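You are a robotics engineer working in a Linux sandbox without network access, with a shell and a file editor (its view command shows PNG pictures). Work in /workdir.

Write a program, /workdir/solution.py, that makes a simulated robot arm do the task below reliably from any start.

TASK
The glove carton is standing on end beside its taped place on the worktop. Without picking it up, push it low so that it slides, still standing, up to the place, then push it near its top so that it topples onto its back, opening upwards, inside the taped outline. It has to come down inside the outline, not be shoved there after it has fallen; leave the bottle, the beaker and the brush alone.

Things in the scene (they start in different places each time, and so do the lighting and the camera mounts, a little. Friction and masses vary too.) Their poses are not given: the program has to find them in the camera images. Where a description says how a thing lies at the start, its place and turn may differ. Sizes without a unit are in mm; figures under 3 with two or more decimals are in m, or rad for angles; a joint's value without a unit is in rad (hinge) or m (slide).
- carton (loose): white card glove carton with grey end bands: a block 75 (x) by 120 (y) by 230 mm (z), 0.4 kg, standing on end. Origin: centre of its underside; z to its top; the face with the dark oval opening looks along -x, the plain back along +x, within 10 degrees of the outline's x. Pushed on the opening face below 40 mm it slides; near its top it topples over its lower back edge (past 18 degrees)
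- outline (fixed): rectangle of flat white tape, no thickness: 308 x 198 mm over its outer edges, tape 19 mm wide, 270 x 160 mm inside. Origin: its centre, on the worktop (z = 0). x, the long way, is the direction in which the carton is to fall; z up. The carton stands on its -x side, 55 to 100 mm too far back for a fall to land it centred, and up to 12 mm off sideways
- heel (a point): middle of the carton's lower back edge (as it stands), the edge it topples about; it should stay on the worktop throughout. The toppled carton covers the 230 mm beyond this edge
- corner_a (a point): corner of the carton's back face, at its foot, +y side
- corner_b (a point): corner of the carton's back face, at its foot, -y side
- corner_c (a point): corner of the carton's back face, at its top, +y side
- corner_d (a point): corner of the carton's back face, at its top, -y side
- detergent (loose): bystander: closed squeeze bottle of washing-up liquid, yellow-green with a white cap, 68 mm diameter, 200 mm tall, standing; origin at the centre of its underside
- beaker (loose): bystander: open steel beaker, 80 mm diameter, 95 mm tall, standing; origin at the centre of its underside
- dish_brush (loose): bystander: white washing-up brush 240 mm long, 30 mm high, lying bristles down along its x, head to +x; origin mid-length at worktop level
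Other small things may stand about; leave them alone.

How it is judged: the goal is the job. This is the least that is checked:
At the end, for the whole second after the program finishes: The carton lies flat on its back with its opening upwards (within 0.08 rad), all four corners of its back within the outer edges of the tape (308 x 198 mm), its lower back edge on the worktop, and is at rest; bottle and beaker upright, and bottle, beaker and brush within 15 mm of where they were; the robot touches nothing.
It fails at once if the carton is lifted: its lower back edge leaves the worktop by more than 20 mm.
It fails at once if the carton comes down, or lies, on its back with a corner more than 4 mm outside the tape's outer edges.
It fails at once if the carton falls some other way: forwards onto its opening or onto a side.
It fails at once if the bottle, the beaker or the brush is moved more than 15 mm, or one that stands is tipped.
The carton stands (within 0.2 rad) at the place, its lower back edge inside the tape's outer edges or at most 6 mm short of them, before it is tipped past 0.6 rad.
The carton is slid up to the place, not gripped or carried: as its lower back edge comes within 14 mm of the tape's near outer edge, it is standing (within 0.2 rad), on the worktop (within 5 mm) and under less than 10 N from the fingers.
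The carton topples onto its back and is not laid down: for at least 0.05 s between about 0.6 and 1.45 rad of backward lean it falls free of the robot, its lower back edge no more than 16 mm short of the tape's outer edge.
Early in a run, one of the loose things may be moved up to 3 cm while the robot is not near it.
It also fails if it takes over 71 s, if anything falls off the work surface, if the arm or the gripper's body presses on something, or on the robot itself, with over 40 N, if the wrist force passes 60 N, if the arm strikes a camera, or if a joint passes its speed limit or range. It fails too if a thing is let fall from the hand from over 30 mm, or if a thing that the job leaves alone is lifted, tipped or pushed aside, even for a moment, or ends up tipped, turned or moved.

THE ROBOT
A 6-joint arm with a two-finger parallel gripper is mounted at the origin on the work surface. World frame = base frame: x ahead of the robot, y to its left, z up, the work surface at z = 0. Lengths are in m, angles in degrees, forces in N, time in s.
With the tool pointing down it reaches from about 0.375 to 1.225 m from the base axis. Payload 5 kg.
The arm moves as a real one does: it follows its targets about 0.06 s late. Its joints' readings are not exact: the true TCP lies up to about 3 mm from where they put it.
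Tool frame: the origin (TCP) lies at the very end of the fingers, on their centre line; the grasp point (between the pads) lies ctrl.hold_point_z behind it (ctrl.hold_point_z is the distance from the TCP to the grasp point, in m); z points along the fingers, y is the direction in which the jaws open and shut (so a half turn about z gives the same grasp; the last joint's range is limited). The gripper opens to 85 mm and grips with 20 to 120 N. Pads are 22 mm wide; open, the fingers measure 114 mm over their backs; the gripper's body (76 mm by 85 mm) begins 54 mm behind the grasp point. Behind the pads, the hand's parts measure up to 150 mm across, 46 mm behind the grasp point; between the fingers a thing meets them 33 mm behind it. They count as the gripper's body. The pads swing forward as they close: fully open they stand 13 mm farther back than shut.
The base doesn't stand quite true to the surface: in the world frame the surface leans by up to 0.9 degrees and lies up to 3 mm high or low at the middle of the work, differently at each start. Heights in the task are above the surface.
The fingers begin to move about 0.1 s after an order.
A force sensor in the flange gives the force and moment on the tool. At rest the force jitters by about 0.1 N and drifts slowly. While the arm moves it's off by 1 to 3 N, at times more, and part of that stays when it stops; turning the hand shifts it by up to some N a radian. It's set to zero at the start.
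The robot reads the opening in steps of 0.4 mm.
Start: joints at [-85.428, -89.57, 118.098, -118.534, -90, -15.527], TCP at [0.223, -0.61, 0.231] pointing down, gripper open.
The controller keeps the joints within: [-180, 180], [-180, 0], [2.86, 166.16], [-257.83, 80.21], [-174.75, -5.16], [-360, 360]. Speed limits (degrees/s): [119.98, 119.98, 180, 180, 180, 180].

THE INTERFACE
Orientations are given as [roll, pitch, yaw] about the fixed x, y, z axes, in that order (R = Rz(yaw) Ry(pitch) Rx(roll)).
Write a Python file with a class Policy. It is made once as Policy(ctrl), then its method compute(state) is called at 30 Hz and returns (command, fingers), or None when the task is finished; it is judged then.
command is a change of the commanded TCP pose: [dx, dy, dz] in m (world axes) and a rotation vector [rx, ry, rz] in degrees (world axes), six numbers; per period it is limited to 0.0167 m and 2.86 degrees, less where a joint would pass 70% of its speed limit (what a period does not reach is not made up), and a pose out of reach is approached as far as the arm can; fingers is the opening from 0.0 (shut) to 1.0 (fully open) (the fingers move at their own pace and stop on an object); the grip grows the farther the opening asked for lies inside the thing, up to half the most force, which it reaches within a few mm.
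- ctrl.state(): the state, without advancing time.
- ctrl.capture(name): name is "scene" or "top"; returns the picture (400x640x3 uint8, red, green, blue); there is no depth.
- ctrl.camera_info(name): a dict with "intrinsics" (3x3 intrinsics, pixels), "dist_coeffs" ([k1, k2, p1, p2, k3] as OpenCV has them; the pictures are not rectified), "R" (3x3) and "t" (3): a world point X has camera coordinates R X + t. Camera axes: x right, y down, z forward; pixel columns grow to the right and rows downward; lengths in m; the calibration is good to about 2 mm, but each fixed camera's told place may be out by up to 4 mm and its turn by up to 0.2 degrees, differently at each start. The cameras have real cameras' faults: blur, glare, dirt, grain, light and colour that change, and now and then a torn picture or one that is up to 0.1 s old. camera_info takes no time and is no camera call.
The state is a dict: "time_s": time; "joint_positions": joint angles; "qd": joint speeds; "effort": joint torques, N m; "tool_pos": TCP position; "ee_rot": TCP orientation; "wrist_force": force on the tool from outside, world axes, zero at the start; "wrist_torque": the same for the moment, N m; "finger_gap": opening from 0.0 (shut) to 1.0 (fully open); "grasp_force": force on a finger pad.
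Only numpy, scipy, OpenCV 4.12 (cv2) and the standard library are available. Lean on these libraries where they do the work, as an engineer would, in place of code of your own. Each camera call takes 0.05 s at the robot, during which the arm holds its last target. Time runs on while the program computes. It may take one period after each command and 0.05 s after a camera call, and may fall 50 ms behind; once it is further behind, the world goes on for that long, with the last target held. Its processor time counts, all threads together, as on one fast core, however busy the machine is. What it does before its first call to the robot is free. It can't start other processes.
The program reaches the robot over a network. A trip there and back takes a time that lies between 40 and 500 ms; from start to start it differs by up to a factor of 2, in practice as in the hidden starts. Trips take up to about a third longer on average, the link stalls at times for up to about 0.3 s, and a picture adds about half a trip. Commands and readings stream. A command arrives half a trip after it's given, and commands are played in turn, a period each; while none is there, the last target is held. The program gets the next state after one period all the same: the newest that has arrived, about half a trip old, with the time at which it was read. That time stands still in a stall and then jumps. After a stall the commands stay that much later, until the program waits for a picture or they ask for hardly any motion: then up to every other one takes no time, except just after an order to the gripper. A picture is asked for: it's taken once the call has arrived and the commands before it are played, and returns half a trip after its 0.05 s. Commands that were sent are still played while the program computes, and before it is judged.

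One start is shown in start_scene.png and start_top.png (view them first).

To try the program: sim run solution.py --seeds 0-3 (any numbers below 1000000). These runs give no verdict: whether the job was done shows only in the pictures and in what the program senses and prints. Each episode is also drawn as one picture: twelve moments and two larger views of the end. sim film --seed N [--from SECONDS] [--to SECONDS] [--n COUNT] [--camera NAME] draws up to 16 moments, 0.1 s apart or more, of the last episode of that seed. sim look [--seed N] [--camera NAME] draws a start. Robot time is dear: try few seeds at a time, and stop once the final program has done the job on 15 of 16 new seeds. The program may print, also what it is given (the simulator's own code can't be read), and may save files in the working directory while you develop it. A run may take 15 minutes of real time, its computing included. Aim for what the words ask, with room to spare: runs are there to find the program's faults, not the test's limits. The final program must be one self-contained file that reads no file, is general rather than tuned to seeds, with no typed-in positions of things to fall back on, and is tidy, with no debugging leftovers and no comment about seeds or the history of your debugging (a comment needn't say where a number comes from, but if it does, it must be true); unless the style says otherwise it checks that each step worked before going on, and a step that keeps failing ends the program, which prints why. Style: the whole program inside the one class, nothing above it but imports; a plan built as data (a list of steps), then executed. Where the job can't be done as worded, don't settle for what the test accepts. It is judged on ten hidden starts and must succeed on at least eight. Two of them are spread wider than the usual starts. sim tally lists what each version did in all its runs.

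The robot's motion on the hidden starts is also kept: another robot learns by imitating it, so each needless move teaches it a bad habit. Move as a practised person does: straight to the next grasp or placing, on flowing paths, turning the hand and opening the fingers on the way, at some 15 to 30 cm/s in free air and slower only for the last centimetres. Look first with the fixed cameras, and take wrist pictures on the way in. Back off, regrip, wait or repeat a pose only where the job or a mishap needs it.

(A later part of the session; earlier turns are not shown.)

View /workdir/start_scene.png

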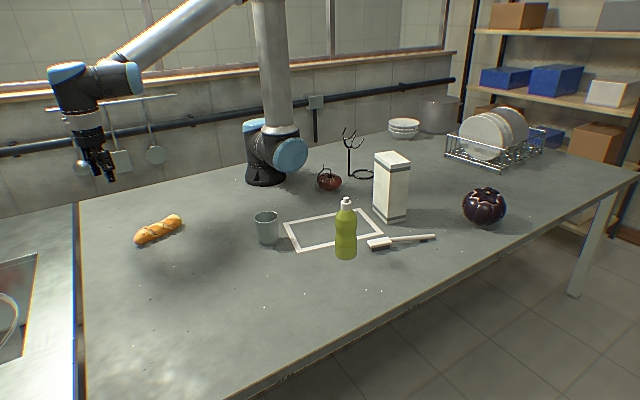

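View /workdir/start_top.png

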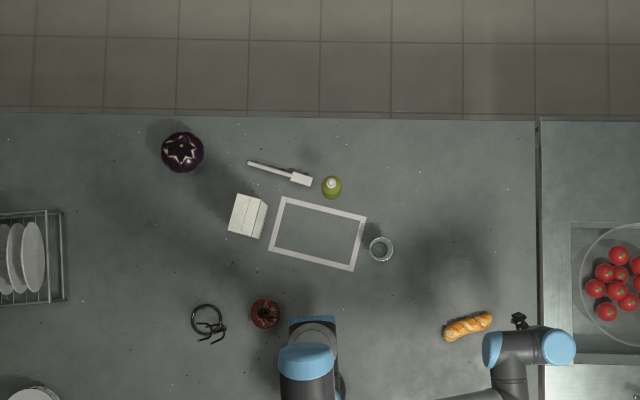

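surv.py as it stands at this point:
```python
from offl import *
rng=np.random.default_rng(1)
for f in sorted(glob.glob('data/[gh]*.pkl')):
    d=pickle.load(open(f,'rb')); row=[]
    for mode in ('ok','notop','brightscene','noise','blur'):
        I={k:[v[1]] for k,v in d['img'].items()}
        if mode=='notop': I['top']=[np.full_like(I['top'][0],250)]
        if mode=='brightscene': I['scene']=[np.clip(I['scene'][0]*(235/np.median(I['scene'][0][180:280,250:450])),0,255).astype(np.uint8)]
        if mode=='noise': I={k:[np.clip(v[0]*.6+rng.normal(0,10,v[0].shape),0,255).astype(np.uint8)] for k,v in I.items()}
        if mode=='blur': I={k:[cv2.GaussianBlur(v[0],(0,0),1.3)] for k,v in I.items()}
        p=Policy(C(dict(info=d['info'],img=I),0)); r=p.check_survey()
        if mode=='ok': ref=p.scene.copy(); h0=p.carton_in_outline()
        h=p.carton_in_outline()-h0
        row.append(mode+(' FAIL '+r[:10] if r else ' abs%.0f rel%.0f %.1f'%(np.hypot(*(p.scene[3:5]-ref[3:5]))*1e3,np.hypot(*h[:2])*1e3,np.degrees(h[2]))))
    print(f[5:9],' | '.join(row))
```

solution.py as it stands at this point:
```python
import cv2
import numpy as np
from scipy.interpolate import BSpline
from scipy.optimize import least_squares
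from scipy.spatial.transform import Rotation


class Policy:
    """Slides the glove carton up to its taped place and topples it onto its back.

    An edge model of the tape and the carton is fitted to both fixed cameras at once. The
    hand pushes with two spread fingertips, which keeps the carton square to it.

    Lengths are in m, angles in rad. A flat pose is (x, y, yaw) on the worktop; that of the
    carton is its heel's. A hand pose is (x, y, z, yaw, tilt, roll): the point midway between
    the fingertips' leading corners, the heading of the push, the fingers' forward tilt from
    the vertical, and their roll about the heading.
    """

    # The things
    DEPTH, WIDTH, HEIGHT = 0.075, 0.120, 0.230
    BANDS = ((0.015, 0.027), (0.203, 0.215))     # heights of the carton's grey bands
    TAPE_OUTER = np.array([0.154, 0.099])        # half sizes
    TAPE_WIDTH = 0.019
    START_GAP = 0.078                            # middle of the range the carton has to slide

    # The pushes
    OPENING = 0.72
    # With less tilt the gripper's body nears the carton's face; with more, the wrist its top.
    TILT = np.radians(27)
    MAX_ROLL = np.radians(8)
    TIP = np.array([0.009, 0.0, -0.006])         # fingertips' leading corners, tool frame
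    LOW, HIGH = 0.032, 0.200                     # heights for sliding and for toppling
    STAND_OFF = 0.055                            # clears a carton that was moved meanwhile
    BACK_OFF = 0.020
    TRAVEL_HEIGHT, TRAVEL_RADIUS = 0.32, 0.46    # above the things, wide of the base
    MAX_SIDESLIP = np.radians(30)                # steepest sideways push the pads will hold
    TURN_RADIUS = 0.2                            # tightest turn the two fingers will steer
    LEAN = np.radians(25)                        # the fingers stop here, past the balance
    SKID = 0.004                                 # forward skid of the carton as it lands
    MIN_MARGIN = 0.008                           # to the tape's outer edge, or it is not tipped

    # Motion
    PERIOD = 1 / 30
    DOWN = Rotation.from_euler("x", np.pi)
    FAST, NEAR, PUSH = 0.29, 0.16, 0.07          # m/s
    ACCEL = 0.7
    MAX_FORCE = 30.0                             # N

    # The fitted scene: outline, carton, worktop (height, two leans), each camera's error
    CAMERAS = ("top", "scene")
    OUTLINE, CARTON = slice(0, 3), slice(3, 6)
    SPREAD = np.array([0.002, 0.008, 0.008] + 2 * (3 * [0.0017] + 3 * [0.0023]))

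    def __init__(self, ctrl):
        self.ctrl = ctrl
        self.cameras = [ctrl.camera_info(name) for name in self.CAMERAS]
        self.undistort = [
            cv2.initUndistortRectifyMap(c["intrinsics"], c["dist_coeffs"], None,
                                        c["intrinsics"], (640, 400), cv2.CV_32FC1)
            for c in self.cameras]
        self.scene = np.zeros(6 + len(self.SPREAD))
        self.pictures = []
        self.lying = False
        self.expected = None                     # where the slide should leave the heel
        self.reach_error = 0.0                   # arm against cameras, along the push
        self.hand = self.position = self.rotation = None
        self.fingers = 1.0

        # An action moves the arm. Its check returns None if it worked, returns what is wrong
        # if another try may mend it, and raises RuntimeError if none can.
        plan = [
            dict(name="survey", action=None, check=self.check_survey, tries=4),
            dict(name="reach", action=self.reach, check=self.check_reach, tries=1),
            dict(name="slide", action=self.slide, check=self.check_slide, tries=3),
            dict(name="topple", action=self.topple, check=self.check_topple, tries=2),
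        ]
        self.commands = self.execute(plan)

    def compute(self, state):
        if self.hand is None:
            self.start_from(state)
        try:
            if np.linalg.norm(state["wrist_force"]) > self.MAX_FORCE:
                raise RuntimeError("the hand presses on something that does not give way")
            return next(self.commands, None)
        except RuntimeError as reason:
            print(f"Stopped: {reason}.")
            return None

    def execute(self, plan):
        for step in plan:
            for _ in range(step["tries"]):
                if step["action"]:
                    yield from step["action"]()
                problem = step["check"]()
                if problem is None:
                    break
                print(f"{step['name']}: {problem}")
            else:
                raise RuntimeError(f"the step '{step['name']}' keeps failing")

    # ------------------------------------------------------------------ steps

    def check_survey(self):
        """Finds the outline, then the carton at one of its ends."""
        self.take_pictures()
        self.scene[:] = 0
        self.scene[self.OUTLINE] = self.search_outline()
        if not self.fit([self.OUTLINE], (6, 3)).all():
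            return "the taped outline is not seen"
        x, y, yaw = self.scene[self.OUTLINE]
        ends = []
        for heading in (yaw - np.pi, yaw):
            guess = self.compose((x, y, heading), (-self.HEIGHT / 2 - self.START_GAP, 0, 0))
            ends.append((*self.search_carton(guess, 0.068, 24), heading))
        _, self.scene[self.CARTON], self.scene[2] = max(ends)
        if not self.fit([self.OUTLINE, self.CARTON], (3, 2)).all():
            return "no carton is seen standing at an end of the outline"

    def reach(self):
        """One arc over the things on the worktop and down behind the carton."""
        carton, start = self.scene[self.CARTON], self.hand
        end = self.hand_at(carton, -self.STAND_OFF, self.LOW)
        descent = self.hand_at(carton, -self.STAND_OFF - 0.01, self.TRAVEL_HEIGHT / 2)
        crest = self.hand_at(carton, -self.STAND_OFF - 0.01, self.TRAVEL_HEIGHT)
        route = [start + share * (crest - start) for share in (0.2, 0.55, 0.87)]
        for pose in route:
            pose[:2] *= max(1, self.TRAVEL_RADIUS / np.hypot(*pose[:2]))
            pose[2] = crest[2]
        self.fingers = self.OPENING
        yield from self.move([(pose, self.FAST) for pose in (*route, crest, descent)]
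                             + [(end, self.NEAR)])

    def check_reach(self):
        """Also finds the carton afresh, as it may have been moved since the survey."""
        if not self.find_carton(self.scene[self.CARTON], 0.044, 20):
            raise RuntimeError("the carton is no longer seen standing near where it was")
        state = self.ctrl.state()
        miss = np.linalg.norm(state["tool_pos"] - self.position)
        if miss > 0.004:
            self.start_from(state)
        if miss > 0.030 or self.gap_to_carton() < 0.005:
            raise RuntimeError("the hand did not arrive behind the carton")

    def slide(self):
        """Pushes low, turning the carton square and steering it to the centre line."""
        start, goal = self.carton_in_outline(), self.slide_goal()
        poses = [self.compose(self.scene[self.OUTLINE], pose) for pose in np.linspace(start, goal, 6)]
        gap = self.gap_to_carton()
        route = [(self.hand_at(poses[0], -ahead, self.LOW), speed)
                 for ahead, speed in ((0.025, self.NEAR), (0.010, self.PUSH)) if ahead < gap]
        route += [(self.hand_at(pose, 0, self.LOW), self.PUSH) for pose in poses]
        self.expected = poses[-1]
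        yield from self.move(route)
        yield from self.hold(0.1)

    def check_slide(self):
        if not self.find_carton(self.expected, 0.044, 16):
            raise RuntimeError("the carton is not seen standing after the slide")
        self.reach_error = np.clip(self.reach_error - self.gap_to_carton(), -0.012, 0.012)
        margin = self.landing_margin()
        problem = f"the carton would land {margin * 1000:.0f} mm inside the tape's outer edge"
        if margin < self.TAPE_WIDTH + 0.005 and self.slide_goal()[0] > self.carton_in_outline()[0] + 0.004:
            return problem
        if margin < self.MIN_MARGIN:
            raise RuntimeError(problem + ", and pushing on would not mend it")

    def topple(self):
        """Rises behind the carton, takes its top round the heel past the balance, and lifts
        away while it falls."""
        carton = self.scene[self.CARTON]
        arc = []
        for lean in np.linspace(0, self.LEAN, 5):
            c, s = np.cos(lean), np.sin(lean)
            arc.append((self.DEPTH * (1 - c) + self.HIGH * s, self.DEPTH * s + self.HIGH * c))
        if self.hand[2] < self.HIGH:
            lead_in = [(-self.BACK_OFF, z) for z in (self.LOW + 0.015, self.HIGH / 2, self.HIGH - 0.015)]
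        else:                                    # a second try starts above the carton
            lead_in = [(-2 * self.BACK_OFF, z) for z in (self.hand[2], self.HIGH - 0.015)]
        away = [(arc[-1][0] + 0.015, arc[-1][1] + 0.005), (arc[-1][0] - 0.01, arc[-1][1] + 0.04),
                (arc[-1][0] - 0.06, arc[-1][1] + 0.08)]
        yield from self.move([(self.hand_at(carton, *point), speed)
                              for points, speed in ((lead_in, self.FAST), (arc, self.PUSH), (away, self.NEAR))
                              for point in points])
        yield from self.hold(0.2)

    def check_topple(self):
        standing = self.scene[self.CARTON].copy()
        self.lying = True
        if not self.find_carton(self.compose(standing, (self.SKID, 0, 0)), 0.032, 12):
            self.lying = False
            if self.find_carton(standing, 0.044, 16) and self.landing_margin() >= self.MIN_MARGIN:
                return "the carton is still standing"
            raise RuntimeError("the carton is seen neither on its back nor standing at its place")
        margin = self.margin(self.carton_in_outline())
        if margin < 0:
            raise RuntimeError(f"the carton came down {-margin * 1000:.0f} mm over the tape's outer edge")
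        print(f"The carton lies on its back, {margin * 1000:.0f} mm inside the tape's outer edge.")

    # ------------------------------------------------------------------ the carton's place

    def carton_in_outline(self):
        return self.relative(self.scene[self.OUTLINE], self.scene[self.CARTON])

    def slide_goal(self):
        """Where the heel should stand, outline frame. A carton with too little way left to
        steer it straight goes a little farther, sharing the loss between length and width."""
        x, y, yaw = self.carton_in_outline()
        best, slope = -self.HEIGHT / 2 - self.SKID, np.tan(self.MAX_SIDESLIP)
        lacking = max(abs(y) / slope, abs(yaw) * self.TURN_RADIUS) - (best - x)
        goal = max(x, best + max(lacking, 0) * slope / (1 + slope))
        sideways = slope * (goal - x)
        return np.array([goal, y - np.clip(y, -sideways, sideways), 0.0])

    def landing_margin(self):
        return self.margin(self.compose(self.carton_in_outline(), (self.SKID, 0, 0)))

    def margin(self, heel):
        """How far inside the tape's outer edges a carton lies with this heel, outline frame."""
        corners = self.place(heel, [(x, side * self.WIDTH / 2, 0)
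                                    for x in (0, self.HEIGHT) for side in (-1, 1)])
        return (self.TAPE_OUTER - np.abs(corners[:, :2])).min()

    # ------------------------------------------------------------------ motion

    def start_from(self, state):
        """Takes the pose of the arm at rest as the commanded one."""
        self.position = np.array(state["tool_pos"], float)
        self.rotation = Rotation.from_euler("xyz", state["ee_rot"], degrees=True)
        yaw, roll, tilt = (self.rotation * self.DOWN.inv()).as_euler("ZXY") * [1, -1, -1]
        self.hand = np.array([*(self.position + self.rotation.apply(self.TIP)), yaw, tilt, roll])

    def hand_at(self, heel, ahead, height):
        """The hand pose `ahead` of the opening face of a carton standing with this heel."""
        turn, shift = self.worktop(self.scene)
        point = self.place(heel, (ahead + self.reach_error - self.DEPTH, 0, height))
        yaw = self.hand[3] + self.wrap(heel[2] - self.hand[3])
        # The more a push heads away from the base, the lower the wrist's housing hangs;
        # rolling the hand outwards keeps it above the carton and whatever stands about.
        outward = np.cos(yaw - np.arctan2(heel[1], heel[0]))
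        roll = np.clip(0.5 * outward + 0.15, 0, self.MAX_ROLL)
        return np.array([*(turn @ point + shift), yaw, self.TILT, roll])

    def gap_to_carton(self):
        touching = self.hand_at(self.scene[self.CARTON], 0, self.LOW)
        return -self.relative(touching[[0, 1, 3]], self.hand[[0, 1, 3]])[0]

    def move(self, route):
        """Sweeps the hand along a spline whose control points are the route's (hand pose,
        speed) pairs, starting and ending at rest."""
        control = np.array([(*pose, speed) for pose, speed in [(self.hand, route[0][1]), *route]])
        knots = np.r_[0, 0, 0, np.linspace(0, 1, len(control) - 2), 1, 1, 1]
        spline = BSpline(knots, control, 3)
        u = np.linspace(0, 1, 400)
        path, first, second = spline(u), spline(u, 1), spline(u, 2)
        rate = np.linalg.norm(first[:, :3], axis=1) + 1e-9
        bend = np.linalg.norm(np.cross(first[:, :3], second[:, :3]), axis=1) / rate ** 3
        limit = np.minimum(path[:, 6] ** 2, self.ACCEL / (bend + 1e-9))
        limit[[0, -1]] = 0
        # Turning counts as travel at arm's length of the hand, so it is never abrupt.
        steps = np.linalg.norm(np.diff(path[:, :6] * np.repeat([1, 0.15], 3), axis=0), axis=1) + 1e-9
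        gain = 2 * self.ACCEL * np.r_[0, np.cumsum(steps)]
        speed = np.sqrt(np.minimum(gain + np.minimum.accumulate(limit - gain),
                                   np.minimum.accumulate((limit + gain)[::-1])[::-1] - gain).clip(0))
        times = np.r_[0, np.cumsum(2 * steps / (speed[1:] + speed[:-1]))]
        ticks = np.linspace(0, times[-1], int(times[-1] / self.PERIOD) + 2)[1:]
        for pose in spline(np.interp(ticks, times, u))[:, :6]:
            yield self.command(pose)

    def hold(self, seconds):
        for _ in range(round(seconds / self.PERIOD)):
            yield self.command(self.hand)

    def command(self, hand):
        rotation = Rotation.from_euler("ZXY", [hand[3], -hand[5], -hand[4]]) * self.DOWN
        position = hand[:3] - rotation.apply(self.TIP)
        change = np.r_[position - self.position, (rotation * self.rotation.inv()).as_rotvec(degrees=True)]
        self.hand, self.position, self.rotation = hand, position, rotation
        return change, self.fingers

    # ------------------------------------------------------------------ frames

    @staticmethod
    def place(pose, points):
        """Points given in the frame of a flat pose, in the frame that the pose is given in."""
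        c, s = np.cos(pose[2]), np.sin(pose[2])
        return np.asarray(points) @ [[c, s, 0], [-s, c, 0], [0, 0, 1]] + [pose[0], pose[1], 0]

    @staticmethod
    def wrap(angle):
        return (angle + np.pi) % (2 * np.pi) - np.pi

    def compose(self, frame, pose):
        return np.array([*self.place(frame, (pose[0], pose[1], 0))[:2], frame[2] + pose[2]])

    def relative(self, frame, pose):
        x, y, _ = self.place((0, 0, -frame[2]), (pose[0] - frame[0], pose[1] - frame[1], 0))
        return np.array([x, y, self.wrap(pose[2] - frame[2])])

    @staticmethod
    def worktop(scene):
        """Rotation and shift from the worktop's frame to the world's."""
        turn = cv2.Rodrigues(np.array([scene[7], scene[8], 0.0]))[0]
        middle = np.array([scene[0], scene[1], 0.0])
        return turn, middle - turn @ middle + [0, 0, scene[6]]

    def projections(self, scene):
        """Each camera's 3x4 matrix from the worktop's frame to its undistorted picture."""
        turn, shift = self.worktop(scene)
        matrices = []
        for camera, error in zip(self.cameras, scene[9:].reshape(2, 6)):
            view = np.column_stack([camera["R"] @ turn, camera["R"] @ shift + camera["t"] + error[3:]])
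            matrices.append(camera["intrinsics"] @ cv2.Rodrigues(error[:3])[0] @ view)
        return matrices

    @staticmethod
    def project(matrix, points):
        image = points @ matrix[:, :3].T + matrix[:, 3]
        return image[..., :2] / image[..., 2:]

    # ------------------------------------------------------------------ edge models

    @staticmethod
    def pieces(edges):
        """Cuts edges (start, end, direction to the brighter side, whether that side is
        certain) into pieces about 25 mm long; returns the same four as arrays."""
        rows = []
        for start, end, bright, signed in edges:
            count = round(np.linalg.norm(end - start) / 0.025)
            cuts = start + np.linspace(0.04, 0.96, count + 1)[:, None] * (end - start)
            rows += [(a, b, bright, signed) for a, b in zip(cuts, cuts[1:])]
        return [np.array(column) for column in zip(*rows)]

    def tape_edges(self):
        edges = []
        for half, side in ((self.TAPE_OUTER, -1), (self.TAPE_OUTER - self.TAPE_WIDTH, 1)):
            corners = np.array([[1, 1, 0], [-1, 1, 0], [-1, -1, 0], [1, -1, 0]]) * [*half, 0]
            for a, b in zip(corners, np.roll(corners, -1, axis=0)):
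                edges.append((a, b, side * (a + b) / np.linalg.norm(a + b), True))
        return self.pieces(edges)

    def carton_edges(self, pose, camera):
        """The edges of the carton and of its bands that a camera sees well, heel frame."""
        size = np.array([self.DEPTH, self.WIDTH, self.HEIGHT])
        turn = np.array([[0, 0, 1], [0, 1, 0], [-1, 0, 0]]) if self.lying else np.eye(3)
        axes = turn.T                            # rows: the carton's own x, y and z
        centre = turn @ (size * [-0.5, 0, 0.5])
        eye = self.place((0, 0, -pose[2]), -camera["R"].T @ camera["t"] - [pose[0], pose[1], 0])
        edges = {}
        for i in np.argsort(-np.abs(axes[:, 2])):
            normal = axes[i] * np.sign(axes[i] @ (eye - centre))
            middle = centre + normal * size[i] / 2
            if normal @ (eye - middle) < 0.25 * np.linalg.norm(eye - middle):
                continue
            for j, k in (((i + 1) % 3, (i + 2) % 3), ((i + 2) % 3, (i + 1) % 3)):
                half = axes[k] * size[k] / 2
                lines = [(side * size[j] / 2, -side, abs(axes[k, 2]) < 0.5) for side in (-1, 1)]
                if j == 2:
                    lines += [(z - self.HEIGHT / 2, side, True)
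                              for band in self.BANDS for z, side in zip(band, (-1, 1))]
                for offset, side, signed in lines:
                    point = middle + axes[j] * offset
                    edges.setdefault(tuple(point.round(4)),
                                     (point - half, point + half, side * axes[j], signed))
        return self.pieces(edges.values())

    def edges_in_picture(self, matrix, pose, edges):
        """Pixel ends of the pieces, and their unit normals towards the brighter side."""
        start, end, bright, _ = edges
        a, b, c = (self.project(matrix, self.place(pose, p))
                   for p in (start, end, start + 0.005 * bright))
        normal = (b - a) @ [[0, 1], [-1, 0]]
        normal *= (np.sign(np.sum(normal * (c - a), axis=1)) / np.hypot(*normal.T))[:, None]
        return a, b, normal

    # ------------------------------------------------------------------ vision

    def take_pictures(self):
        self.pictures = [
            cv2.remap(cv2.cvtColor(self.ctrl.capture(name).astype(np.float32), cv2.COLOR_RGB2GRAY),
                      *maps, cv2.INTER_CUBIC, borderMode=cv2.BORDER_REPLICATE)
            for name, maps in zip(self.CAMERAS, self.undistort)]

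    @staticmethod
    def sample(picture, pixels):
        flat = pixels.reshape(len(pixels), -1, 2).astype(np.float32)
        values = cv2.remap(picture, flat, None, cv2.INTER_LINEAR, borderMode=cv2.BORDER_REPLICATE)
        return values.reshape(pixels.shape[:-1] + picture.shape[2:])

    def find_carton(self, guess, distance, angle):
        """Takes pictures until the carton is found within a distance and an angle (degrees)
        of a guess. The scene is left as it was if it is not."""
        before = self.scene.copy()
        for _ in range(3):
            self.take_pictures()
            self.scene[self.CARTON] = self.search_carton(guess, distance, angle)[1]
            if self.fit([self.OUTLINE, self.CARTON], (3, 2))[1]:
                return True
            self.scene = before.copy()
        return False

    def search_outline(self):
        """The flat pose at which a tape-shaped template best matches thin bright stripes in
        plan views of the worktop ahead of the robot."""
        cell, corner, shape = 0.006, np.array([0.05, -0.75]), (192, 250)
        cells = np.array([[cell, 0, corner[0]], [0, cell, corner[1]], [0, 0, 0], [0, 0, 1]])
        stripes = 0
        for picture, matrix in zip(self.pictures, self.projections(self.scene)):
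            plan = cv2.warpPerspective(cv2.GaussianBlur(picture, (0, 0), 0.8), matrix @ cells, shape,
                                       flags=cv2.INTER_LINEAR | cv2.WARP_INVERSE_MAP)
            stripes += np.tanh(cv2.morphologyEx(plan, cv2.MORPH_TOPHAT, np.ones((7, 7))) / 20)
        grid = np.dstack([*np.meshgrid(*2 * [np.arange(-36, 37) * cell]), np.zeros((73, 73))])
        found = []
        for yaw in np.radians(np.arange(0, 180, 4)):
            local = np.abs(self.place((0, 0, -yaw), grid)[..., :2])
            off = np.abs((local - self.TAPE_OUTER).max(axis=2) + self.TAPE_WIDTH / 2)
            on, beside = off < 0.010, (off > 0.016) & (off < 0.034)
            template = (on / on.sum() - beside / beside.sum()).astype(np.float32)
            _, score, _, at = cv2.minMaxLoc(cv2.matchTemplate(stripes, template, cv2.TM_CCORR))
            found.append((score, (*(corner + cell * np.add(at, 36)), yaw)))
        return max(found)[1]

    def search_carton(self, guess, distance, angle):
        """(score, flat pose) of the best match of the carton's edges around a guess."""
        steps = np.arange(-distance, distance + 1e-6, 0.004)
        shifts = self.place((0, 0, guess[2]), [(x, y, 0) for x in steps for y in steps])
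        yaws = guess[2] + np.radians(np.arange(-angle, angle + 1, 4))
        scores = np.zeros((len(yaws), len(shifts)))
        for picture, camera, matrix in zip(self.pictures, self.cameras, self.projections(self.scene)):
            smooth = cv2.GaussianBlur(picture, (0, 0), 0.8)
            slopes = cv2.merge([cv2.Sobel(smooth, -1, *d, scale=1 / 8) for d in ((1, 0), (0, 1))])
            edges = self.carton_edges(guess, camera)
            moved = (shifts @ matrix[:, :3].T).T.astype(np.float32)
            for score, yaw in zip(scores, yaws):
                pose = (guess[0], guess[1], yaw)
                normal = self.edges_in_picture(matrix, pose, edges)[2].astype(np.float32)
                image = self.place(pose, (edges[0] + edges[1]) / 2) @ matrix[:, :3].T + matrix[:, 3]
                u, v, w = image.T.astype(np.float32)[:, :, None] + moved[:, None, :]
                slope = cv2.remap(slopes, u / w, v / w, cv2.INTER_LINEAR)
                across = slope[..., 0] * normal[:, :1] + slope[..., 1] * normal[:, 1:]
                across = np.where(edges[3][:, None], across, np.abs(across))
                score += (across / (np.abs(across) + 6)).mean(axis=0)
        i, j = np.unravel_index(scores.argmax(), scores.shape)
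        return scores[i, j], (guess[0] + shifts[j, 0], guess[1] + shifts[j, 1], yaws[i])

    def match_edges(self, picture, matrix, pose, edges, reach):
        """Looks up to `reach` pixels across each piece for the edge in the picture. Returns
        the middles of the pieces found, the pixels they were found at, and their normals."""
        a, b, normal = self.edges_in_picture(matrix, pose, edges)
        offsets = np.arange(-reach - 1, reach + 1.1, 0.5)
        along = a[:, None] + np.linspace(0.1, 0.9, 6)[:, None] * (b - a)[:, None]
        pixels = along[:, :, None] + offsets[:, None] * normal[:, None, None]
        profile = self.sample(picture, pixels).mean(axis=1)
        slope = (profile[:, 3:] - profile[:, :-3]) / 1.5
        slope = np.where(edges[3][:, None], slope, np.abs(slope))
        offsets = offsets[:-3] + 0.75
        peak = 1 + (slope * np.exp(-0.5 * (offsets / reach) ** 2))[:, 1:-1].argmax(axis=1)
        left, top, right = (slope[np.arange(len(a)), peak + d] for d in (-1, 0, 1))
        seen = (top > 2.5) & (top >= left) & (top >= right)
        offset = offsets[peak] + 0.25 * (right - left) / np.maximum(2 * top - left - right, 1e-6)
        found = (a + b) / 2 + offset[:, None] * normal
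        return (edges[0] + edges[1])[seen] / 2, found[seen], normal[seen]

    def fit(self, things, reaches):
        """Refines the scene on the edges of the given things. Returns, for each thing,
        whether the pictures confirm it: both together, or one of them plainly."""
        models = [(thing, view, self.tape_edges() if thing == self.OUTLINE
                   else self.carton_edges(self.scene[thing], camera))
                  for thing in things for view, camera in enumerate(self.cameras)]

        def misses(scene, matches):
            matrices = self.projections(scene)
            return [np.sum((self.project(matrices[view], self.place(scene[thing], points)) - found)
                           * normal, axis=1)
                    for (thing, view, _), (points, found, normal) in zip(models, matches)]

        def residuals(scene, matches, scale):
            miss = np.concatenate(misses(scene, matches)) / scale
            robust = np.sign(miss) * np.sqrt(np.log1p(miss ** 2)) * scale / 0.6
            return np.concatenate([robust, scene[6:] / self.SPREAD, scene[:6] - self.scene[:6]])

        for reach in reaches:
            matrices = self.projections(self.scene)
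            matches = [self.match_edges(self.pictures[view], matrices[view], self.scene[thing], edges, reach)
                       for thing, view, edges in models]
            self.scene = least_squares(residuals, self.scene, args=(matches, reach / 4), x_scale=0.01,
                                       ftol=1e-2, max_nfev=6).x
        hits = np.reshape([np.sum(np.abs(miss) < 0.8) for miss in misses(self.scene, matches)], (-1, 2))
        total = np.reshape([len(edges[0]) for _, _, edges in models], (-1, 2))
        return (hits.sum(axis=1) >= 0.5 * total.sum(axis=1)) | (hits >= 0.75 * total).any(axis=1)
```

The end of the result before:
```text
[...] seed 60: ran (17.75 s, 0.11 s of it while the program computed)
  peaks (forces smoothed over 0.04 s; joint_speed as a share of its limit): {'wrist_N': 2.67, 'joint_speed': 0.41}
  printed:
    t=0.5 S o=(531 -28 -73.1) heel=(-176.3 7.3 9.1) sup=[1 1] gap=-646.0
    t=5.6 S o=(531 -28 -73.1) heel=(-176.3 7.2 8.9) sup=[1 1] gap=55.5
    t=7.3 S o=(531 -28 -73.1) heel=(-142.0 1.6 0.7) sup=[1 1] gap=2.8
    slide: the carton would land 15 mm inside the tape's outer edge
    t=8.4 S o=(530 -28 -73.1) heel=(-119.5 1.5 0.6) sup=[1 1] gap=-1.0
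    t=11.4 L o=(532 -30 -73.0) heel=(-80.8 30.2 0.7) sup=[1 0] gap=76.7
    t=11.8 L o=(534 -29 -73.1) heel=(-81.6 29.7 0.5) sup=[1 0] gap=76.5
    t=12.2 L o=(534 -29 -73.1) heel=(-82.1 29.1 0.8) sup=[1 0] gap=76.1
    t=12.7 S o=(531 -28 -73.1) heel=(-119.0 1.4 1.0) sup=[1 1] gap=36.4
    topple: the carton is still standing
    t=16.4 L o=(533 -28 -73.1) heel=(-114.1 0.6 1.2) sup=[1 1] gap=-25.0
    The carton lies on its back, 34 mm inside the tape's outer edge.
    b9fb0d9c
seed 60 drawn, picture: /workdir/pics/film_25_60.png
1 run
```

```bash
cd /workdir; python3 - <<'E'
s=open('solution.py').read()
def rep(a,b):
    global s
    assert s.count(a)==1,a
    s=s.replace(a,b)
rep("(hits >= 0.75 * total)","(hits >= 0.6 * total + 3)")
rep("    FAST, NEAR, PUSH = 0.29, 0.16, 0.07          # m/s\n    ACCEL = 0.7\n","    FAST, NEAR, PUSH, TOUCH = 0.29, 0.16, 0.075, 0.045   # m/s\n    ACCEL = 0.7                                  # m/s^2\n")
rep("(0.010, self.PUSH)) if","(0.008, self.TOUCH)) if")
rep("        route += [(self.hand_at(pose, 0, self.LOW), self.PUSH) for pose in poses]\n","        route += [(self.hand_at(pose, 0, self.LOW), self.PUSH if i else self.TOUCH)\n                  for i, pose in enumerate(poses)]\n")
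rep("Turning counts as travel at arm's length of the hand, so it is never abrupt.","Turning counts as travel too, so that it is never abrupt.")
rep("    START_GAP = 0.078                            # middle of the range the carton has to slide","    START_GAP = 0.078                            # middle of the stated range of the slide")
rep("        cell, corner, shape = 0.006, np.array([0.05, -0.75]), (192, 250)","        cell, corner, shape, half = 0.006, np.array([0.05, -0.75]), (192, 250), 36")
rep("        grid = np.dstack([*np.meshgrid(*2 * [np.arange(-36, 37) * cell]), np.zeros((73, 73))])","        x, y = np.meshgrid(*2 * [np.arange(-half, half + 1) * cell])\n        grid = np.dstack([x, y, np.zeros_like(x)])")
rep("np.add(at, 36)","np.add(at, half)")
rep("        self.scene[:] = 0\n","        self.scene[:] = 0\n")
rep("    SPREAD = np.array(","    # Standard deviations expected of all but the two poses\n    SPREAD = np.array(")
rep("            robust = np.sign(miss) * np.sqrt(np.log1p(miss ** 2)) * scale / 0.6\n","            # A Cauchy loss on the edges only; the priors stay Gaussian.\n            robust = np.sign(miss) * np.sqrt(np.log1p(miss ** 2)) * scale / self.EDGE_NOISE\n")
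rep("\n    def __init__","    EDGE_NOISE = 0.6                             # pixels\n\n    def __init__")
open('solution.py','w').write(s)
E
OMP_NUM_THREADS=1 python3 surv.py | grep -c FAIL; cat solution.py
```

```text
0
import cv2
import numpy as np
from scipy.interpolate import BSpline
from scipy.optimize import least_squares
from scipy.spatial.transform import Rotation


class Policy:
    """Slides the glove carton up to its taped place and topples it onto its back.

    An edge model of the tape and the carton is fitted to both fixed cameras at once. The
    hand pushes with two spread fingertips, which keeps the carton square to it.

    Lengths are in m, angles in rad. A flat pose is (x, y, yaw) on the worktop; that of the
    carton is its heel's. A hand pose is (x, y, z, yaw, tilt, roll): the point midway between
    the fingertips' leading corners, the heading of the push, the fingers' forward tilt from
    the vertical, and their roll about the heading.
    """

    # The things
    DEPTH, WIDTH, HEIGHT = 0.075, 0.120, 0.230
    BANDS = ((0.015, 0.027), (0.203, 0.215))     # heights of the carton's grey bands
    TAPE_OUTER = np.array([0.154, 0.099])        # half sizes
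    TAPE_WIDTH = 0.019
    START_GAP = 0.078                            # middle of the stated range of the slide

    # The pushes
    OPENING = 0.72
    # With less tilt the gripper's body nears the carton's face; with more, the wrist its top.
    TILT = np.radians(27)
    MAX_ROLL = np.radians(8)
    TIP = np.array([0.009, 0.0, -0.006])         # fingertips' leading corners, tool frame
    LOW, HIGH = 0.032, 0.200                     # heights for sliding and for toppling
    STAND_OFF = 0.055                            # clears a carton that was moved meanwhile
    BACK_OFF = 0.020
    TRAVEL_HEIGHT, TRAVEL_RADIUS = 0.32, 0.46    # above the things, wide of the base
    MAX_SIDESLIP = np.radians(30)                # steepest sideways push the pads will hold
    TURN_RADIUS = 0.2                            # tightest turn the two fingers will steer
    LEAN = np.radians(25)                        # the fingers stop here, past the balance
    SKID = 0.004                                 # forward skid of the carton as it lands
    MIN_MARGIN = 0.008                           # to the tape's outer edge, or it is not tipped

    # Motion
    PERIOD = 1 / 30
    DOWN = Rotation.from_euler("x", np.pi)
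    FAST, NEAR, PUSH, TOUCH = 0.29, 0.16, 0.075, 0.045   # m/s
    ACCEL = 0.7                                  # m/s^2
    MAX_FORCE = 30.0                             # N

    # The fitted scene: outline, carton, worktop (height, two leans), each camera's error
    CAMERAS = ("top", "scene")
    OUTLINE, CARTON = slice(0, 3), slice(3, 6)
    # Standard deviations expected of all but the two poses
    SPREAD = np.array([0.002, 0.008, 0.008] + 2 * (3 * [0.0017] + 3 * [0.0023]))
    EDGE_NOISE = 0.6                             # pixels

    def __init__(self, ctrl):
        self.ctrl = ctrl
        self.cameras = [ctrl.camera_info(name) for name in self.CAMERAS]
        self.undistort = [
            cv2.initUndistortRectifyMap(c["intrinsics"], c["dist_coeffs"], None,
                                        c["intrinsics"], (640, 400), cv2.CV_32FC1)
            for c in self.cameras]
        self.scene = np.zeros(6 + len(self.SPREAD))
        self.pictures = []
        self.lying = False
        self.expected = None                     # where the slide should leave the heel
        self.reach_error = 0.0                   # arm against cameras, along the push
        self.hand = self.position = self.rotation = None
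        self.fingers = 1.0

        # An action moves the arm. Its check returns None if it worked, returns what is wrong
        # if another try may mend it, and raises RuntimeError if none can.
        plan = [
            dict(name="survey", action=None, check=self.check_survey, tries=4),
            dict(name="reach", action=self.reach, check=self.check_reach, tries=1),
            dict(name="slide", action=self.slide, check=self.check_slide, tries=3),
            dict(name="topple", action=self.topple, check=self.check_topple, tries=2),
        ]
        self.commands = self.execute(plan)

    def compute(self, state):
        if self.hand is None:
            self.start_from(state)
        try:
            if np.linalg.norm(state["wrist_force"]) > self.MAX_FORCE:
                raise RuntimeError("the hand presses on something that does not give way")
            return next(self.commands, None)
        except RuntimeError as reason:
            print(f"Stopped: {reason}.")
            return None

    def execute(self, plan):
        for step in plan:
            for _ in range(step["tries"]):
                if step["action"]:
                    yield from step["action"]()
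                problem = step["check"]()
                if problem is None:
                    break
                print(f"{step['name']}: {problem}")
            else:
                raise RuntimeError(f"the step '{step['name']}' keeps failing")

    # ------------------------------------------------------------------ steps

    def check_survey(self):
        """Finds the outline, then the carton at one of its ends."""
        self.take_pictures()
        self.scene[:] = 0
        self.scene[self.OUTLINE] = self.search_outline()
        if not self.fit([self.OUTLINE], (6, 3)).all():
            return "the taped outline is not seen"
        x, y, yaw = self.scene[self.OUTLINE]
        ends = []
        for heading in (yaw - np.pi, yaw):
            guess = self.compose((x, y, heading), (-self.HEIGHT / 2 - self.START_GAP, 0, 0))
            ends.append((*self.search_carton(guess, 0.068, 24), heading))
        _, self.scene[self.CARTON], self.scene[2] = max(ends)
        if not self.fit([self.OUTLINE, self.CARTON], (3, 2)).all():
            return "no carton is seen standing at an end of the outline"

    def reach(self):
        """One arc over the things on the worktop and down behind the carton."""
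        carton, start = self.scene[self.CARTON], self.hand
        end = self.hand_at(carton, -self.STAND_OFF, self.LOW)
        descent = self.hand_at(carton, -self.STAND_OFF - 0.01, self.TRAVEL_HEIGHT / 2)
        crest = self.hand_at(carton, -self.STAND_OFF - 0.01, self.TRAVEL_HEIGHT)
        route = [start + share * (crest - start) for share in (0.2, 0.55, 0.87)]
        for pose in route:
            pose[:2] *= max(1, self.TRAVEL_RADIUS / np.hypot(*pose[:2]))
            pose[2] = crest[2]
        self.fingers = self.OPENING
        yield from self.move([(pose, self.FAST) for pose in (*route, crest, descent)]
                             + [(end, self.NEAR)])

    def check_reach(self):
        """Also finds the carton afresh, as it may have been moved since the survey."""
        if not self.find_carton(self.scene[self.CARTON], 0.044, 20):
            raise RuntimeError("the carton is no longer seen standing near where it was")
        state = self.ctrl.state()
        miss = np.linalg.norm(state["tool_pos"] - self.position)
        if miss > 0.004:
            self.start_from(state)
        if miss > 0.030 or self.gap_to_carton() < 0.005:
            raise RuntimeError("the hand did not arrive behind the carton")

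    def slide(self):
        """Pushes low, turning the carton square and steering it to the centre line."""
        start, goal = self.carton_in_outline(), self.slide_goal()
        poses = [self.compose(self.scene[self.OUTLINE], pose) for pose in np.linspace(start, goal, 6)]
        gap = self.gap_to_carton()
        route = [(self.hand_at(poses[0], -ahead, self.LOW), speed)
                 for ahead, speed in ((0.025, self.NEAR), (0.008, self.TOUCH)) if ahead < gap]
        route += [(self.hand_at(pose, 0, self.LOW), self.PUSH if i else self.TOUCH)
                  for i, pose in enumerate(poses)]
        self.expected = poses[-1]
        yield from self.move(route)
        yield from self.hold(0.1)

    def check_slide(self):
        if not self.find_carton(self.expected, 0.044, 16):
            raise RuntimeError("the carton is not seen standing after the slide")
        self.reach_error = np.clip(self.reach_error - self.gap_to_carton(), -0.012, 0.012)
        margin = self.landing_margin()
        problem = f"the carton would land {margin * 1000:.0f} mm inside the tape's outer edge"
        if margin < self.TAPE_WIDTH + 0.005 and self.slide_goal()[0] > self.carton_in_outline()[0] + 0.004:
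            return problem
        if margin < self.MIN_MARGIN:
            raise RuntimeError(problem + ", and pushing on would not mend it")

    def topple(self):
        """Rises behind the carton, takes its top round the heel past the balance, and lifts
        away while it falls."""
        carton = self.scene[self.CARTON]
        arc = []
        for lean in np.linspace(0, self.LEAN, 5):
            c, s = np.cos(lean), np.sin(lean)
            arc.append((self.DEPTH * (1 - c) + self.HIGH * s, self.DEPTH * s + self.HIGH * c))
        if self.hand[2] < self.HIGH:
            lead_in = [(-self.BACK_OFF, z) for z in (self.LOW + 0.015, self.HIGH / 2, self.HIGH - 0.015)]
        else:                                    # a second try starts above the carton
            lead_in = [(-2 * self.BACK_OFF, z) for z in (self.hand[2], self.HIGH - 0.015)]
        away = [(arc[-1][0] + 0.015, arc[-1][1] + 0.005), (arc[-1][0] - 0.01, arc[-1][1] + 0.04),
                (arc[-1][0] - 0.06, arc[-1][1] + 0.08)]
        yield from self.move([(self.hand_at(carton, *point), speed)
                              for points, speed in ((lead_in, self.FAST), (arc, self.PUSH), (away, self.NEAR))
                              for point in points])
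        yield from self.hold(0.2)

    def check_topple(self):
        standing = self.scene[self.CARTON].copy()
        self.lying = True
        if not self.find_carton(self.compose(standing, (self.SKID, 0, 0)), 0.032, 12):
            self.lying = False
            if self.find_carton(standing, 0.044, 16) and self.landing_margin() >= self.MIN_MARGIN:
                return "the carton is still standing"
            raise RuntimeError("the carton is seen neither on its back nor standing at its place")
        margin = self.margin(self.carton_in_outline())
        if margin < 0:
            raise RuntimeError(f"the carton came down {-margin * 1000:.0f} mm over the tape's outer edge")
        print(f"The carton lies on its back, {margin * 1000:.0f} mm inside the tape's outer edge.")

    # ------------------------------------------------------------------ the carton's place

    def carton_in_outline(self):
        return self.relative(self.scene[self.OUTLINE], self.scene[self.CARTON])

    def slide_goal(self):
        """Where the heel should stand, outline frame. A carton with too little way left to
        steer it straight goes a little farther, sharing the loss between length and width."""
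        x, y, yaw = self.carton_in_outline()
        best, slope = -self.HEIGHT / 2 - self.SKID, np.tan(self.MAX_SIDESLIP)
        lacking = max(abs(y) / slope, abs(yaw) * self.TURN_RADIUS) - (best - x)
        goal = max(x, best + max(lacking, 0) * slope / (1 + slope))
        sideways = slope * (goal - x)
        return np.array([goal, y - np.clip(y, -sideways, sideways), 0.0])

    def landing_margin(self):
        return self.margin(self.compose(self.carton_in_outline(), (self.SKID, 0, 0)))

    def margin(self, heel):
        """How far inside the tape's outer edges a carton lies with this heel, outline frame."""
        corners = self.place(heel, [(x, side * self.WIDTH / 2, 0)
                                    for x in (0, self.HEIGHT) for side in (-1, 1)])
        return (self.TAPE_OUTER - np.abs(corners[:, :2])).min()

    # ------------------------------------------------------------------ motion

    def start_from(self, state):
        """Takes the pose of the arm at rest as the commanded one."""
        self.position = np.array(state["tool_pos"], float)
        self.rotation = Rotation.from_euler("xyz", state["ee_rot"], degrees=True)
        yaw, roll, tilt = (self.rotation * self.DOWN.inv()).as_euler("ZXY") * [1, -1, -1]
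        self.hand = np.array([*(self.position + self.rotation.apply(self.TIP)), yaw, tilt, roll])

    def hand_at(self, heel, ahead, height):
        """The hand pose `ahead` of the opening face of a carton standing with this heel."""
        turn, shift = self.worktop(self.scene)
        point = self.place(heel, (ahead + self.reach_error - self.DEPTH, 0, height))
        yaw = self.hand[3] + self.wrap(heel[2] - self.hand[3])
        # The more a push heads away from the base, the lower the wrist's housing hangs;
        # rolling the hand outwards keeps it above the carton and whatever stands about.
        outward = np.cos(yaw - np.arctan2(heel[1], heel[0]))
        roll = np.clip(0.5 * outward + 0.15, 0, self.MAX_ROLL)
        return np.array([*(turn @ point + shift), yaw, self.TILT, roll])

    def gap_to_carton(self):
        touching = self.hand_at(self.scene[self.CARTON], 0, self.LOW)
        return -self.relative(touching[[0, 1, 3]], self.hand[[0, 1, 3]])[0]

    def move(self, route):
        """Sweeps the hand along a spline whose control points are the route's (hand pose,
        speed) pairs, starting and ending at rest."""
        control = np.array([(*pose, speed) for pose, speed in [(self.hand, route[0][1]), *route]])
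        knots = np.r_[0, 0, 0, np.linspace(0, 1, len(control) - 2), 1, 1, 1]
        spline = BSpline(knots, control, 3)
        u = np.linspace(0, 1, 400)
        path, first, second = spline(u), spline(u, 1), spline(u, 2)
        rate = np.linalg.norm(first[:, :3], axis=1) + 1e-9
        bend = np.linalg.norm(np.cross(first[:, :3], second[:, :3]), axis=1) / rate ** 3
        limit = np.minimum(path[:, 6] ** 2, self.ACCEL / (bend + 1e-9))
        limit[[0, -1]] = 0
        # Turning counts as travel too, so that it is never abrupt.
        steps = np.linalg.norm(np.diff(path[:, :6] * np.repeat([1, 0.15], 3), axis=0), axis=1) + 1e-9
        gain = 2 * self.ACCEL * np.r_[0, np.cumsum(steps)]
        speed = np.sqrt(np.minimum(gain + np.minimum.accumulate(limit - gain),
                                   np.minimum.accumulate((limit + gain)[::-1])[::-1] - gain).clip(0))
        times = np.r_[0, np.cumsum(2 * steps / (speed[1:] + speed[:-1]))]
        ticks = np.linspace(0, times[-1], int(times[-1] / self.PERIOD) + 2)[1:]
        for pose in spline(np.interp(ticks, times, u))[:, :6]:
            yield self.command(pose)

    def hold(self, seconds):
        for _ in range(round(seconds / self.PERIOD)):
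            yield self.command(self.hand)

    def command(self, hand):
        rotation = Rotation.from_euler("ZXY", [hand[3], -hand[5], -hand[4]]) * self.DOWN
        position = hand[:3] - rotation.apply(self.TIP)
        change = np.r_[position - self.position, (rotation * self.rotation.inv()).as_rotvec(degrees=True)]
        self.hand, self.position, self.rotation = hand, position, rotation
        return change, self.fingers

    # ------------------------------------------------------------------ frames

    @staticmethod
    def place(pose, points):
        """Points given in the frame of a flat pose, in the frame that the pose is given in."""
        c, s = np.cos(pose[2]), np.sin(pose[2])
        return np.asarray(points) @ [[c, s, 0], [-s, c, 0], [0, 0, 1]] + [pose[0], pose[1], 0]

    @staticmethod
    def wrap(angle):
        return (angle + np.pi) % (2 * np.pi) - np.pi

    def compose(self, frame, pose):
        return np.array([*self.place(frame, (pose[0], pose[1], 0))[:2], frame[2] + pose[2]])

    def relative(self, frame, pose):
        x, y, _ = self.place((0, 0, -frame[2]), (pose[0] - frame[0], pose[1] - frame[1], 0))
        return np.array([x, y, self.wrap(pose[2] - frame[2])])

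    @staticmethod
    def worktop(scene):
        """Rotation and shift from the worktop's frame to the world's."""
        turn = cv2.Rodrigues(np.array([scene[7], scene[8], 0.0]))[0]
        middle = np.array([scene[0], scene[1], 0.0])
        return turn, middle - turn @ middle + [0, 0, scene[6]]

    def projections(self, scene):
        """Each camera's 3x4 matrix from the worktop's frame to its undistorted picture."""
        turn, shift = self.worktop(scene)
        matrices = []
        for camera, error in zip(self.cameras, scene[9:].reshape(2, 6)):
            view = np.column_stack([camera["R"] @ turn, camera["R"] @ shift + camera["t"] + error[3:]])
            matrices.append(camera["intrinsics"] @ cv2.Rodrigues(error[:3])[0] @ view)
        return matrices

    @staticmethod
    def project(matrix, points):
        image = points @ matrix[:, :3].T + matrix[:, 3]
        return image[..., :2] / image[..., 2:]

    # ------------------------------------------------------------------ edge models

    @staticmethod
    def pieces(edges):
        """Cuts edges (start, end, direction to the brighter side, whether that side is
        certain) into pieces about 25 mm long; returns the same four as arrays."""
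        rows = []
        for start, end, bright, signed in edges:
            count = round(np.linalg.norm(end - start) / 0.025)
            cuts = start + np.linspace(0.04, 0.96, count + 1)[:, None] * (end - start)
            rows += [(a, b, bright, signed) for a, b in zip(cuts, cuts[1:])]
        return [np.array(column) for column in zip(*rows)]

    def tape_edges(self):
        edges = []
        for half, side in ((self.TAPE_OUTER, -1), (self.TAPE_OUTER - self.TAPE_WIDTH, 1)):
            corners = np.array([[1, 1, 0], [-1, 1, 0], [-1, -1, 0], [1, -1, 0]]) * [*half, 0]
            for a, b in zip(corners, np.roll(corners, -1, axis=0)):
                edges.append((a, b, side * (a + b) / np.linalg.norm(a + b), True))
        return self.pieces(edges)

    def carton_edges(self, pose, camera):
        """The edges of the carton and of its bands that a camera sees well, heel frame."""
        size = np.array([self.DEPTH, self.WIDTH, self.HEIGHT])
        turn = np.array([[0, 0, 1], [0, 1, 0], [-1, 0, 0]]) if self.lying else np.eye(3)
        axes = turn.T                            # rows: the carton's own x, y and z
        centre = turn @ (size * [-0.5, 0, 0.5])
        eye = self.place((0, 0, -pose[2]), -camera["R"].T @ camera["t"] - [pose[0], pose[1], 0])
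        edges = {}
        for i in np.argsort(-np.abs(axes[:, 2])):
            normal = axes[i] * np.sign(axes[i] @ (eye - centre))
            middle = centre + normal * size[i] / 2
            if normal @ (eye - middle) < 0.25 * np.linalg.norm(eye - middle):
                continue
            for j, k in (((i + 1) % 3, (i + 2) % 3), ((i + 2) % 3, (i + 1) % 3)):
                half = axes[k] * size[k] / 2
                lines = [(side * size[j] / 2, -side, abs(axes[k, 2]) < 0.5) for side in (-1, 1)]
                if j == 2:
                    lines += [(z - self.HEIGHT / 2, side, True)
                              for band in self.BANDS for z, side in zip(band, (-1, 1))]
                for offset, side, signed in lines:
                    point = middle + axes[j] * offset
                    edges.setdefault(tuple(point.round(4)),
                                     (point - half, point + half, side * axes[j], signed))
        return self.pieces(edges.values())

    def edges_in_picture(self, matrix, pose, edges):
        """Pixel ends of the pieces, and their unit normals towards the brighter side."""
        start, end, bright, _ = edges
        a, b, c = (self.project(matrix, self.place(pose, p))
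                   for p in (start, end, start + 0.005 * bright))
        normal = (b - a) @ [[0, 1], [-1, 0]]
        normal *= (np.sign(np.sum(normal * (c - a), axis=1)) / np.hypot(*normal.T))[:, None]
        return a, b, normal

    # ------------------------------------------------------------------ vision

    def take_pictures(self):
        self.pictures = [
            cv2.remap(cv2.cvtColor(self.ctrl.capture(name).astype(np.float32), cv2.COLOR_RGB2GRAY),
                      *maps, cv2.INTER_CUBIC, borderMode=cv2.BORDER_REPLICATE)
            for name, maps in zip(self.CAMERAS, self.undistort)]

    @staticmethod
    def sample(picture, pixels):
        flat = pixels.reshape(len(pixels), -1, 2).astype(np.float32)
        values = cv2.remap(picture, flat, None, cv2.INTER_LINEAR, borderMode=cv2.BORDER_REPLICATE)
        return values.reshape(pixels.shape[:-1] + picture.shape[2:])

    def find_carton(self, guess, distance, angle):
        """Takes pictures until the carton is found within a distance and an angle (degrees)
        of a guess. The scene is left as it was if it is not."""
        before = self.scene.copy()
        for _ in range(3):
            self.take_pictures()
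            self.scene[self.CARTON] = self.search_carton(guess, distance, angle)[1]
            if self.fit([self.OUTLINE, self.CARTON], (3, 2))[1]:
                return True
            self.scene = before.copy()
        return False

    def search_outline(self):
        """The flat pose at which a tape-shaped template best matches thin bright stripes in
        plan views of the worktop ahead of the robot."""
        cell, corner, shape, half = 0.006, np.array([0.05, -0.75]), (192, 250), 36
        cells = np.array([[cell, 0, corner[0]], [0, cell, corner[1]], [0, 0, 0], [0, 0, 1]])
        stripes = 0
        for picture, matrix in zip(self.pictures, self.projections(self.scene)):
            plan = cv2.warpPerspective(cv2.GaussianBlur(picture, (0, 0), 0.8), matrix @ cells, shape,
                                       flags=cv2.INTER_LINEAR | cv2.WARP_INVERSE_MAP)
            stripes += np.tanh(cv2.morphologyEx(plan, cv2.MORPH_TOPHAT, np.ones((7, 7))) / 20)
        x, y = np.meshgrid(*2 * [np.arange(-half, half + 1) * cell])
        grid = np.dstack([x, y, np.zeros_like(x)])
        found = []
        for yaw in np.radians(np.arange(0, 180, 4)):
            local = np.abs(self.place((0, 0, -yaw), grid)[..., :2])
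            off = np.abs((local - self.TAPE_OUTER).max(axis=2) + self.TAPE_WIDTH / 2)
            on, beside = off < 0.010, (off > 0.016) & (off < 0.034)
            template = (on / on.sum() - beside / beside.sum()).astype(np.float32)
            _, score, _, at = cv2.minMaxLoc(cv2.matchTemplate(stripes, template, cv2.TM_CCORR))
            found.append((score, (*(corner + cell * np.add(at, half)), yaw)))
        return max(found)[1]

    def search_carton(self, guess, distance, angle):
        """(score, flat pose) of the best match of the carton's edges around a guess."""
        steps = np.arange(-distance, distance + 1e-6, 0.004)
        shifts = self.place((0, 0, guess[2]), [(x, y, 0) for x in steps for y in steps])
        yaws = guess[2] + np.radians(np.arange(-angle, angle + 1, 4))
        scores = np.zeros((len(yaws), len(shifts)))
        for picture, camera, matrix in zip(self.pictures, self.cameras, self.projections(self.scene)):
            smooth = cv2.GaussianBlur(picture, (0, 0), 0.8)
            slopes = cv2.merge([cv2.Sobel(smooth, -1, *d, scale=1 / 8) for d in ((1, 0), (0, 1))])
            edges = self.carton_edges(guess, camera)
            moved = (shifts @ matrix[:, :3].T).T.astype(np.float32)
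            for score, yaw in zip(scores, yaws):
                pose = (guess[0], guess[1], yaw)
                normal = self.edges_in_picture(matrix, pose, edges)[2].astype(np.float32)
                image = self.place(pose, (edges[0] + edges[1]) / 2) @ matrix[:, :3].T + matrix[:, 3]
                u, v, w = image.T.astype(np.float32)[:, :, None] + moved[:, None, :]
                slope = cv2.remap(slopes, u / w, v / w, cv2.INTER_LINEAR)
                across = slope[..., 0] * normal[:, :1] + slope[..., 1] * normal[:, 1:]
                across = np.where(edges[3][:, None], across, np.abs(across))
                score += (across / (np.abs(across) + 6)).mean(axis=0)
        i, j = np.unravel_index(scores.argmax(), scores.shape)
        return scores[i, j], (guess[0] + shifts[j, 0], guess[1] + shifts[j, 1], yaws[i])

    def match_edges(self, picture, matrix, pose, edges, reach):
        """Looks up to `reach` pixels across each piece for the edge in the picture. Returns
        the middles of the pieces found, the pixels they were found at, and their normals."""
        a, b, normal = self.edges_in_picture(matrix, pose, edges)
        offsets = np.arange(-reach - 1, reach + 1.1, 0.5)
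        along = a[:, None] + np.linspace(0.1, 0.9, 6)[:, None] * (b - a)[:, None]
        pixels = along[:, :, None] + offsets[:, None] * normal[:, None, None]
        profile = self.sample(picture, pixels).mean(axis=1)
        slope = (profile[:, 3:] - profile[:, :-3]) / 1.5
        slope = np.where(edges[3][:, None], slope, np.abs(slope))
        offsets = offsets[:-3] + 0.75
        peak = 1 + (slope * np.exp(-0.5 * (offsets / reach) ** 2))[:, 1:-1].argmax(axis=1)
        left, top, right = (slope[np.arange(len(a)), peak + d] for d in (-1, 0, 1))
        seen = (top > 2.5) & (top >= left) & (top >= right)
        offset = offsets[peak] + 0.25 * (right - left) / np.maximum(2 * top - left - right, 1e-6)
        found = (a + b) / 2 + offset[:, None] * normal
        return (edges[0] + edges[1])[seen] / 2, found[seen], normal[seen]

    def fit(self, things, reaches):
        """Refines the scene on the edges of the given things. Returns, for each thing,
        whether the pictures confirm it: both together, or one of them plainly."""
        models = [(thing, view, self.tape_edges() if thing == self.OUTLINE
                   else self.carton_edges(self.scene[thing], camera))
                  for thing in things for view, camera in enumerate(self.cameras)]

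        def misses(scene, matches):
            matrices = self.projections(scene)
            return [np.sum((self.project(matrices[view], self.place(scene[thing], points)) - found)
                           * normal, axis=1)
                    for (thing, view, _), (points, found, normal) in zip(models, matches)]

        def residuals(scene, matches, scale):
            miss = np.concatenate(misses(scene, matches)) / scale
            # A Cauchy loss on the edges only; the priors stay Gaussian.
            robust = np.sign(miss) * np.sqrt(np.log1p(miss ** 2)) * scale / self.EDGE_NOISE
            return np.concatenate([robust, scene[6:] / self.SPREAD, scene[:6] - self.scene[:6]])

        for reach in reaches:
            matrices = self.projections(self.scene)
            matches = [self.match_edges(self.pictures[view], matrices[view], self.scene[thing], edges, reach)
                       for thing, view, edges in models]
            self.scene = least_squares(residuals, self.scene, args=(matches, reach / 4), x_scale=0.01,
                                       ftol=1e-2, max_nfev=6).x
        hits = np.reshape([np.sum(np.abs(miss) < 0.8) for miss in misses(self.scene, matches)], (-1, 2))
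        total = np.reshape([len(edges[0]) for _, _, edges in models], (-1, 2))
        return (hits.sum(axis=1) >= 0.5 * total.sum(axis=1)) | (hits >= 0.6 * total + 3).any(axis=1)
```

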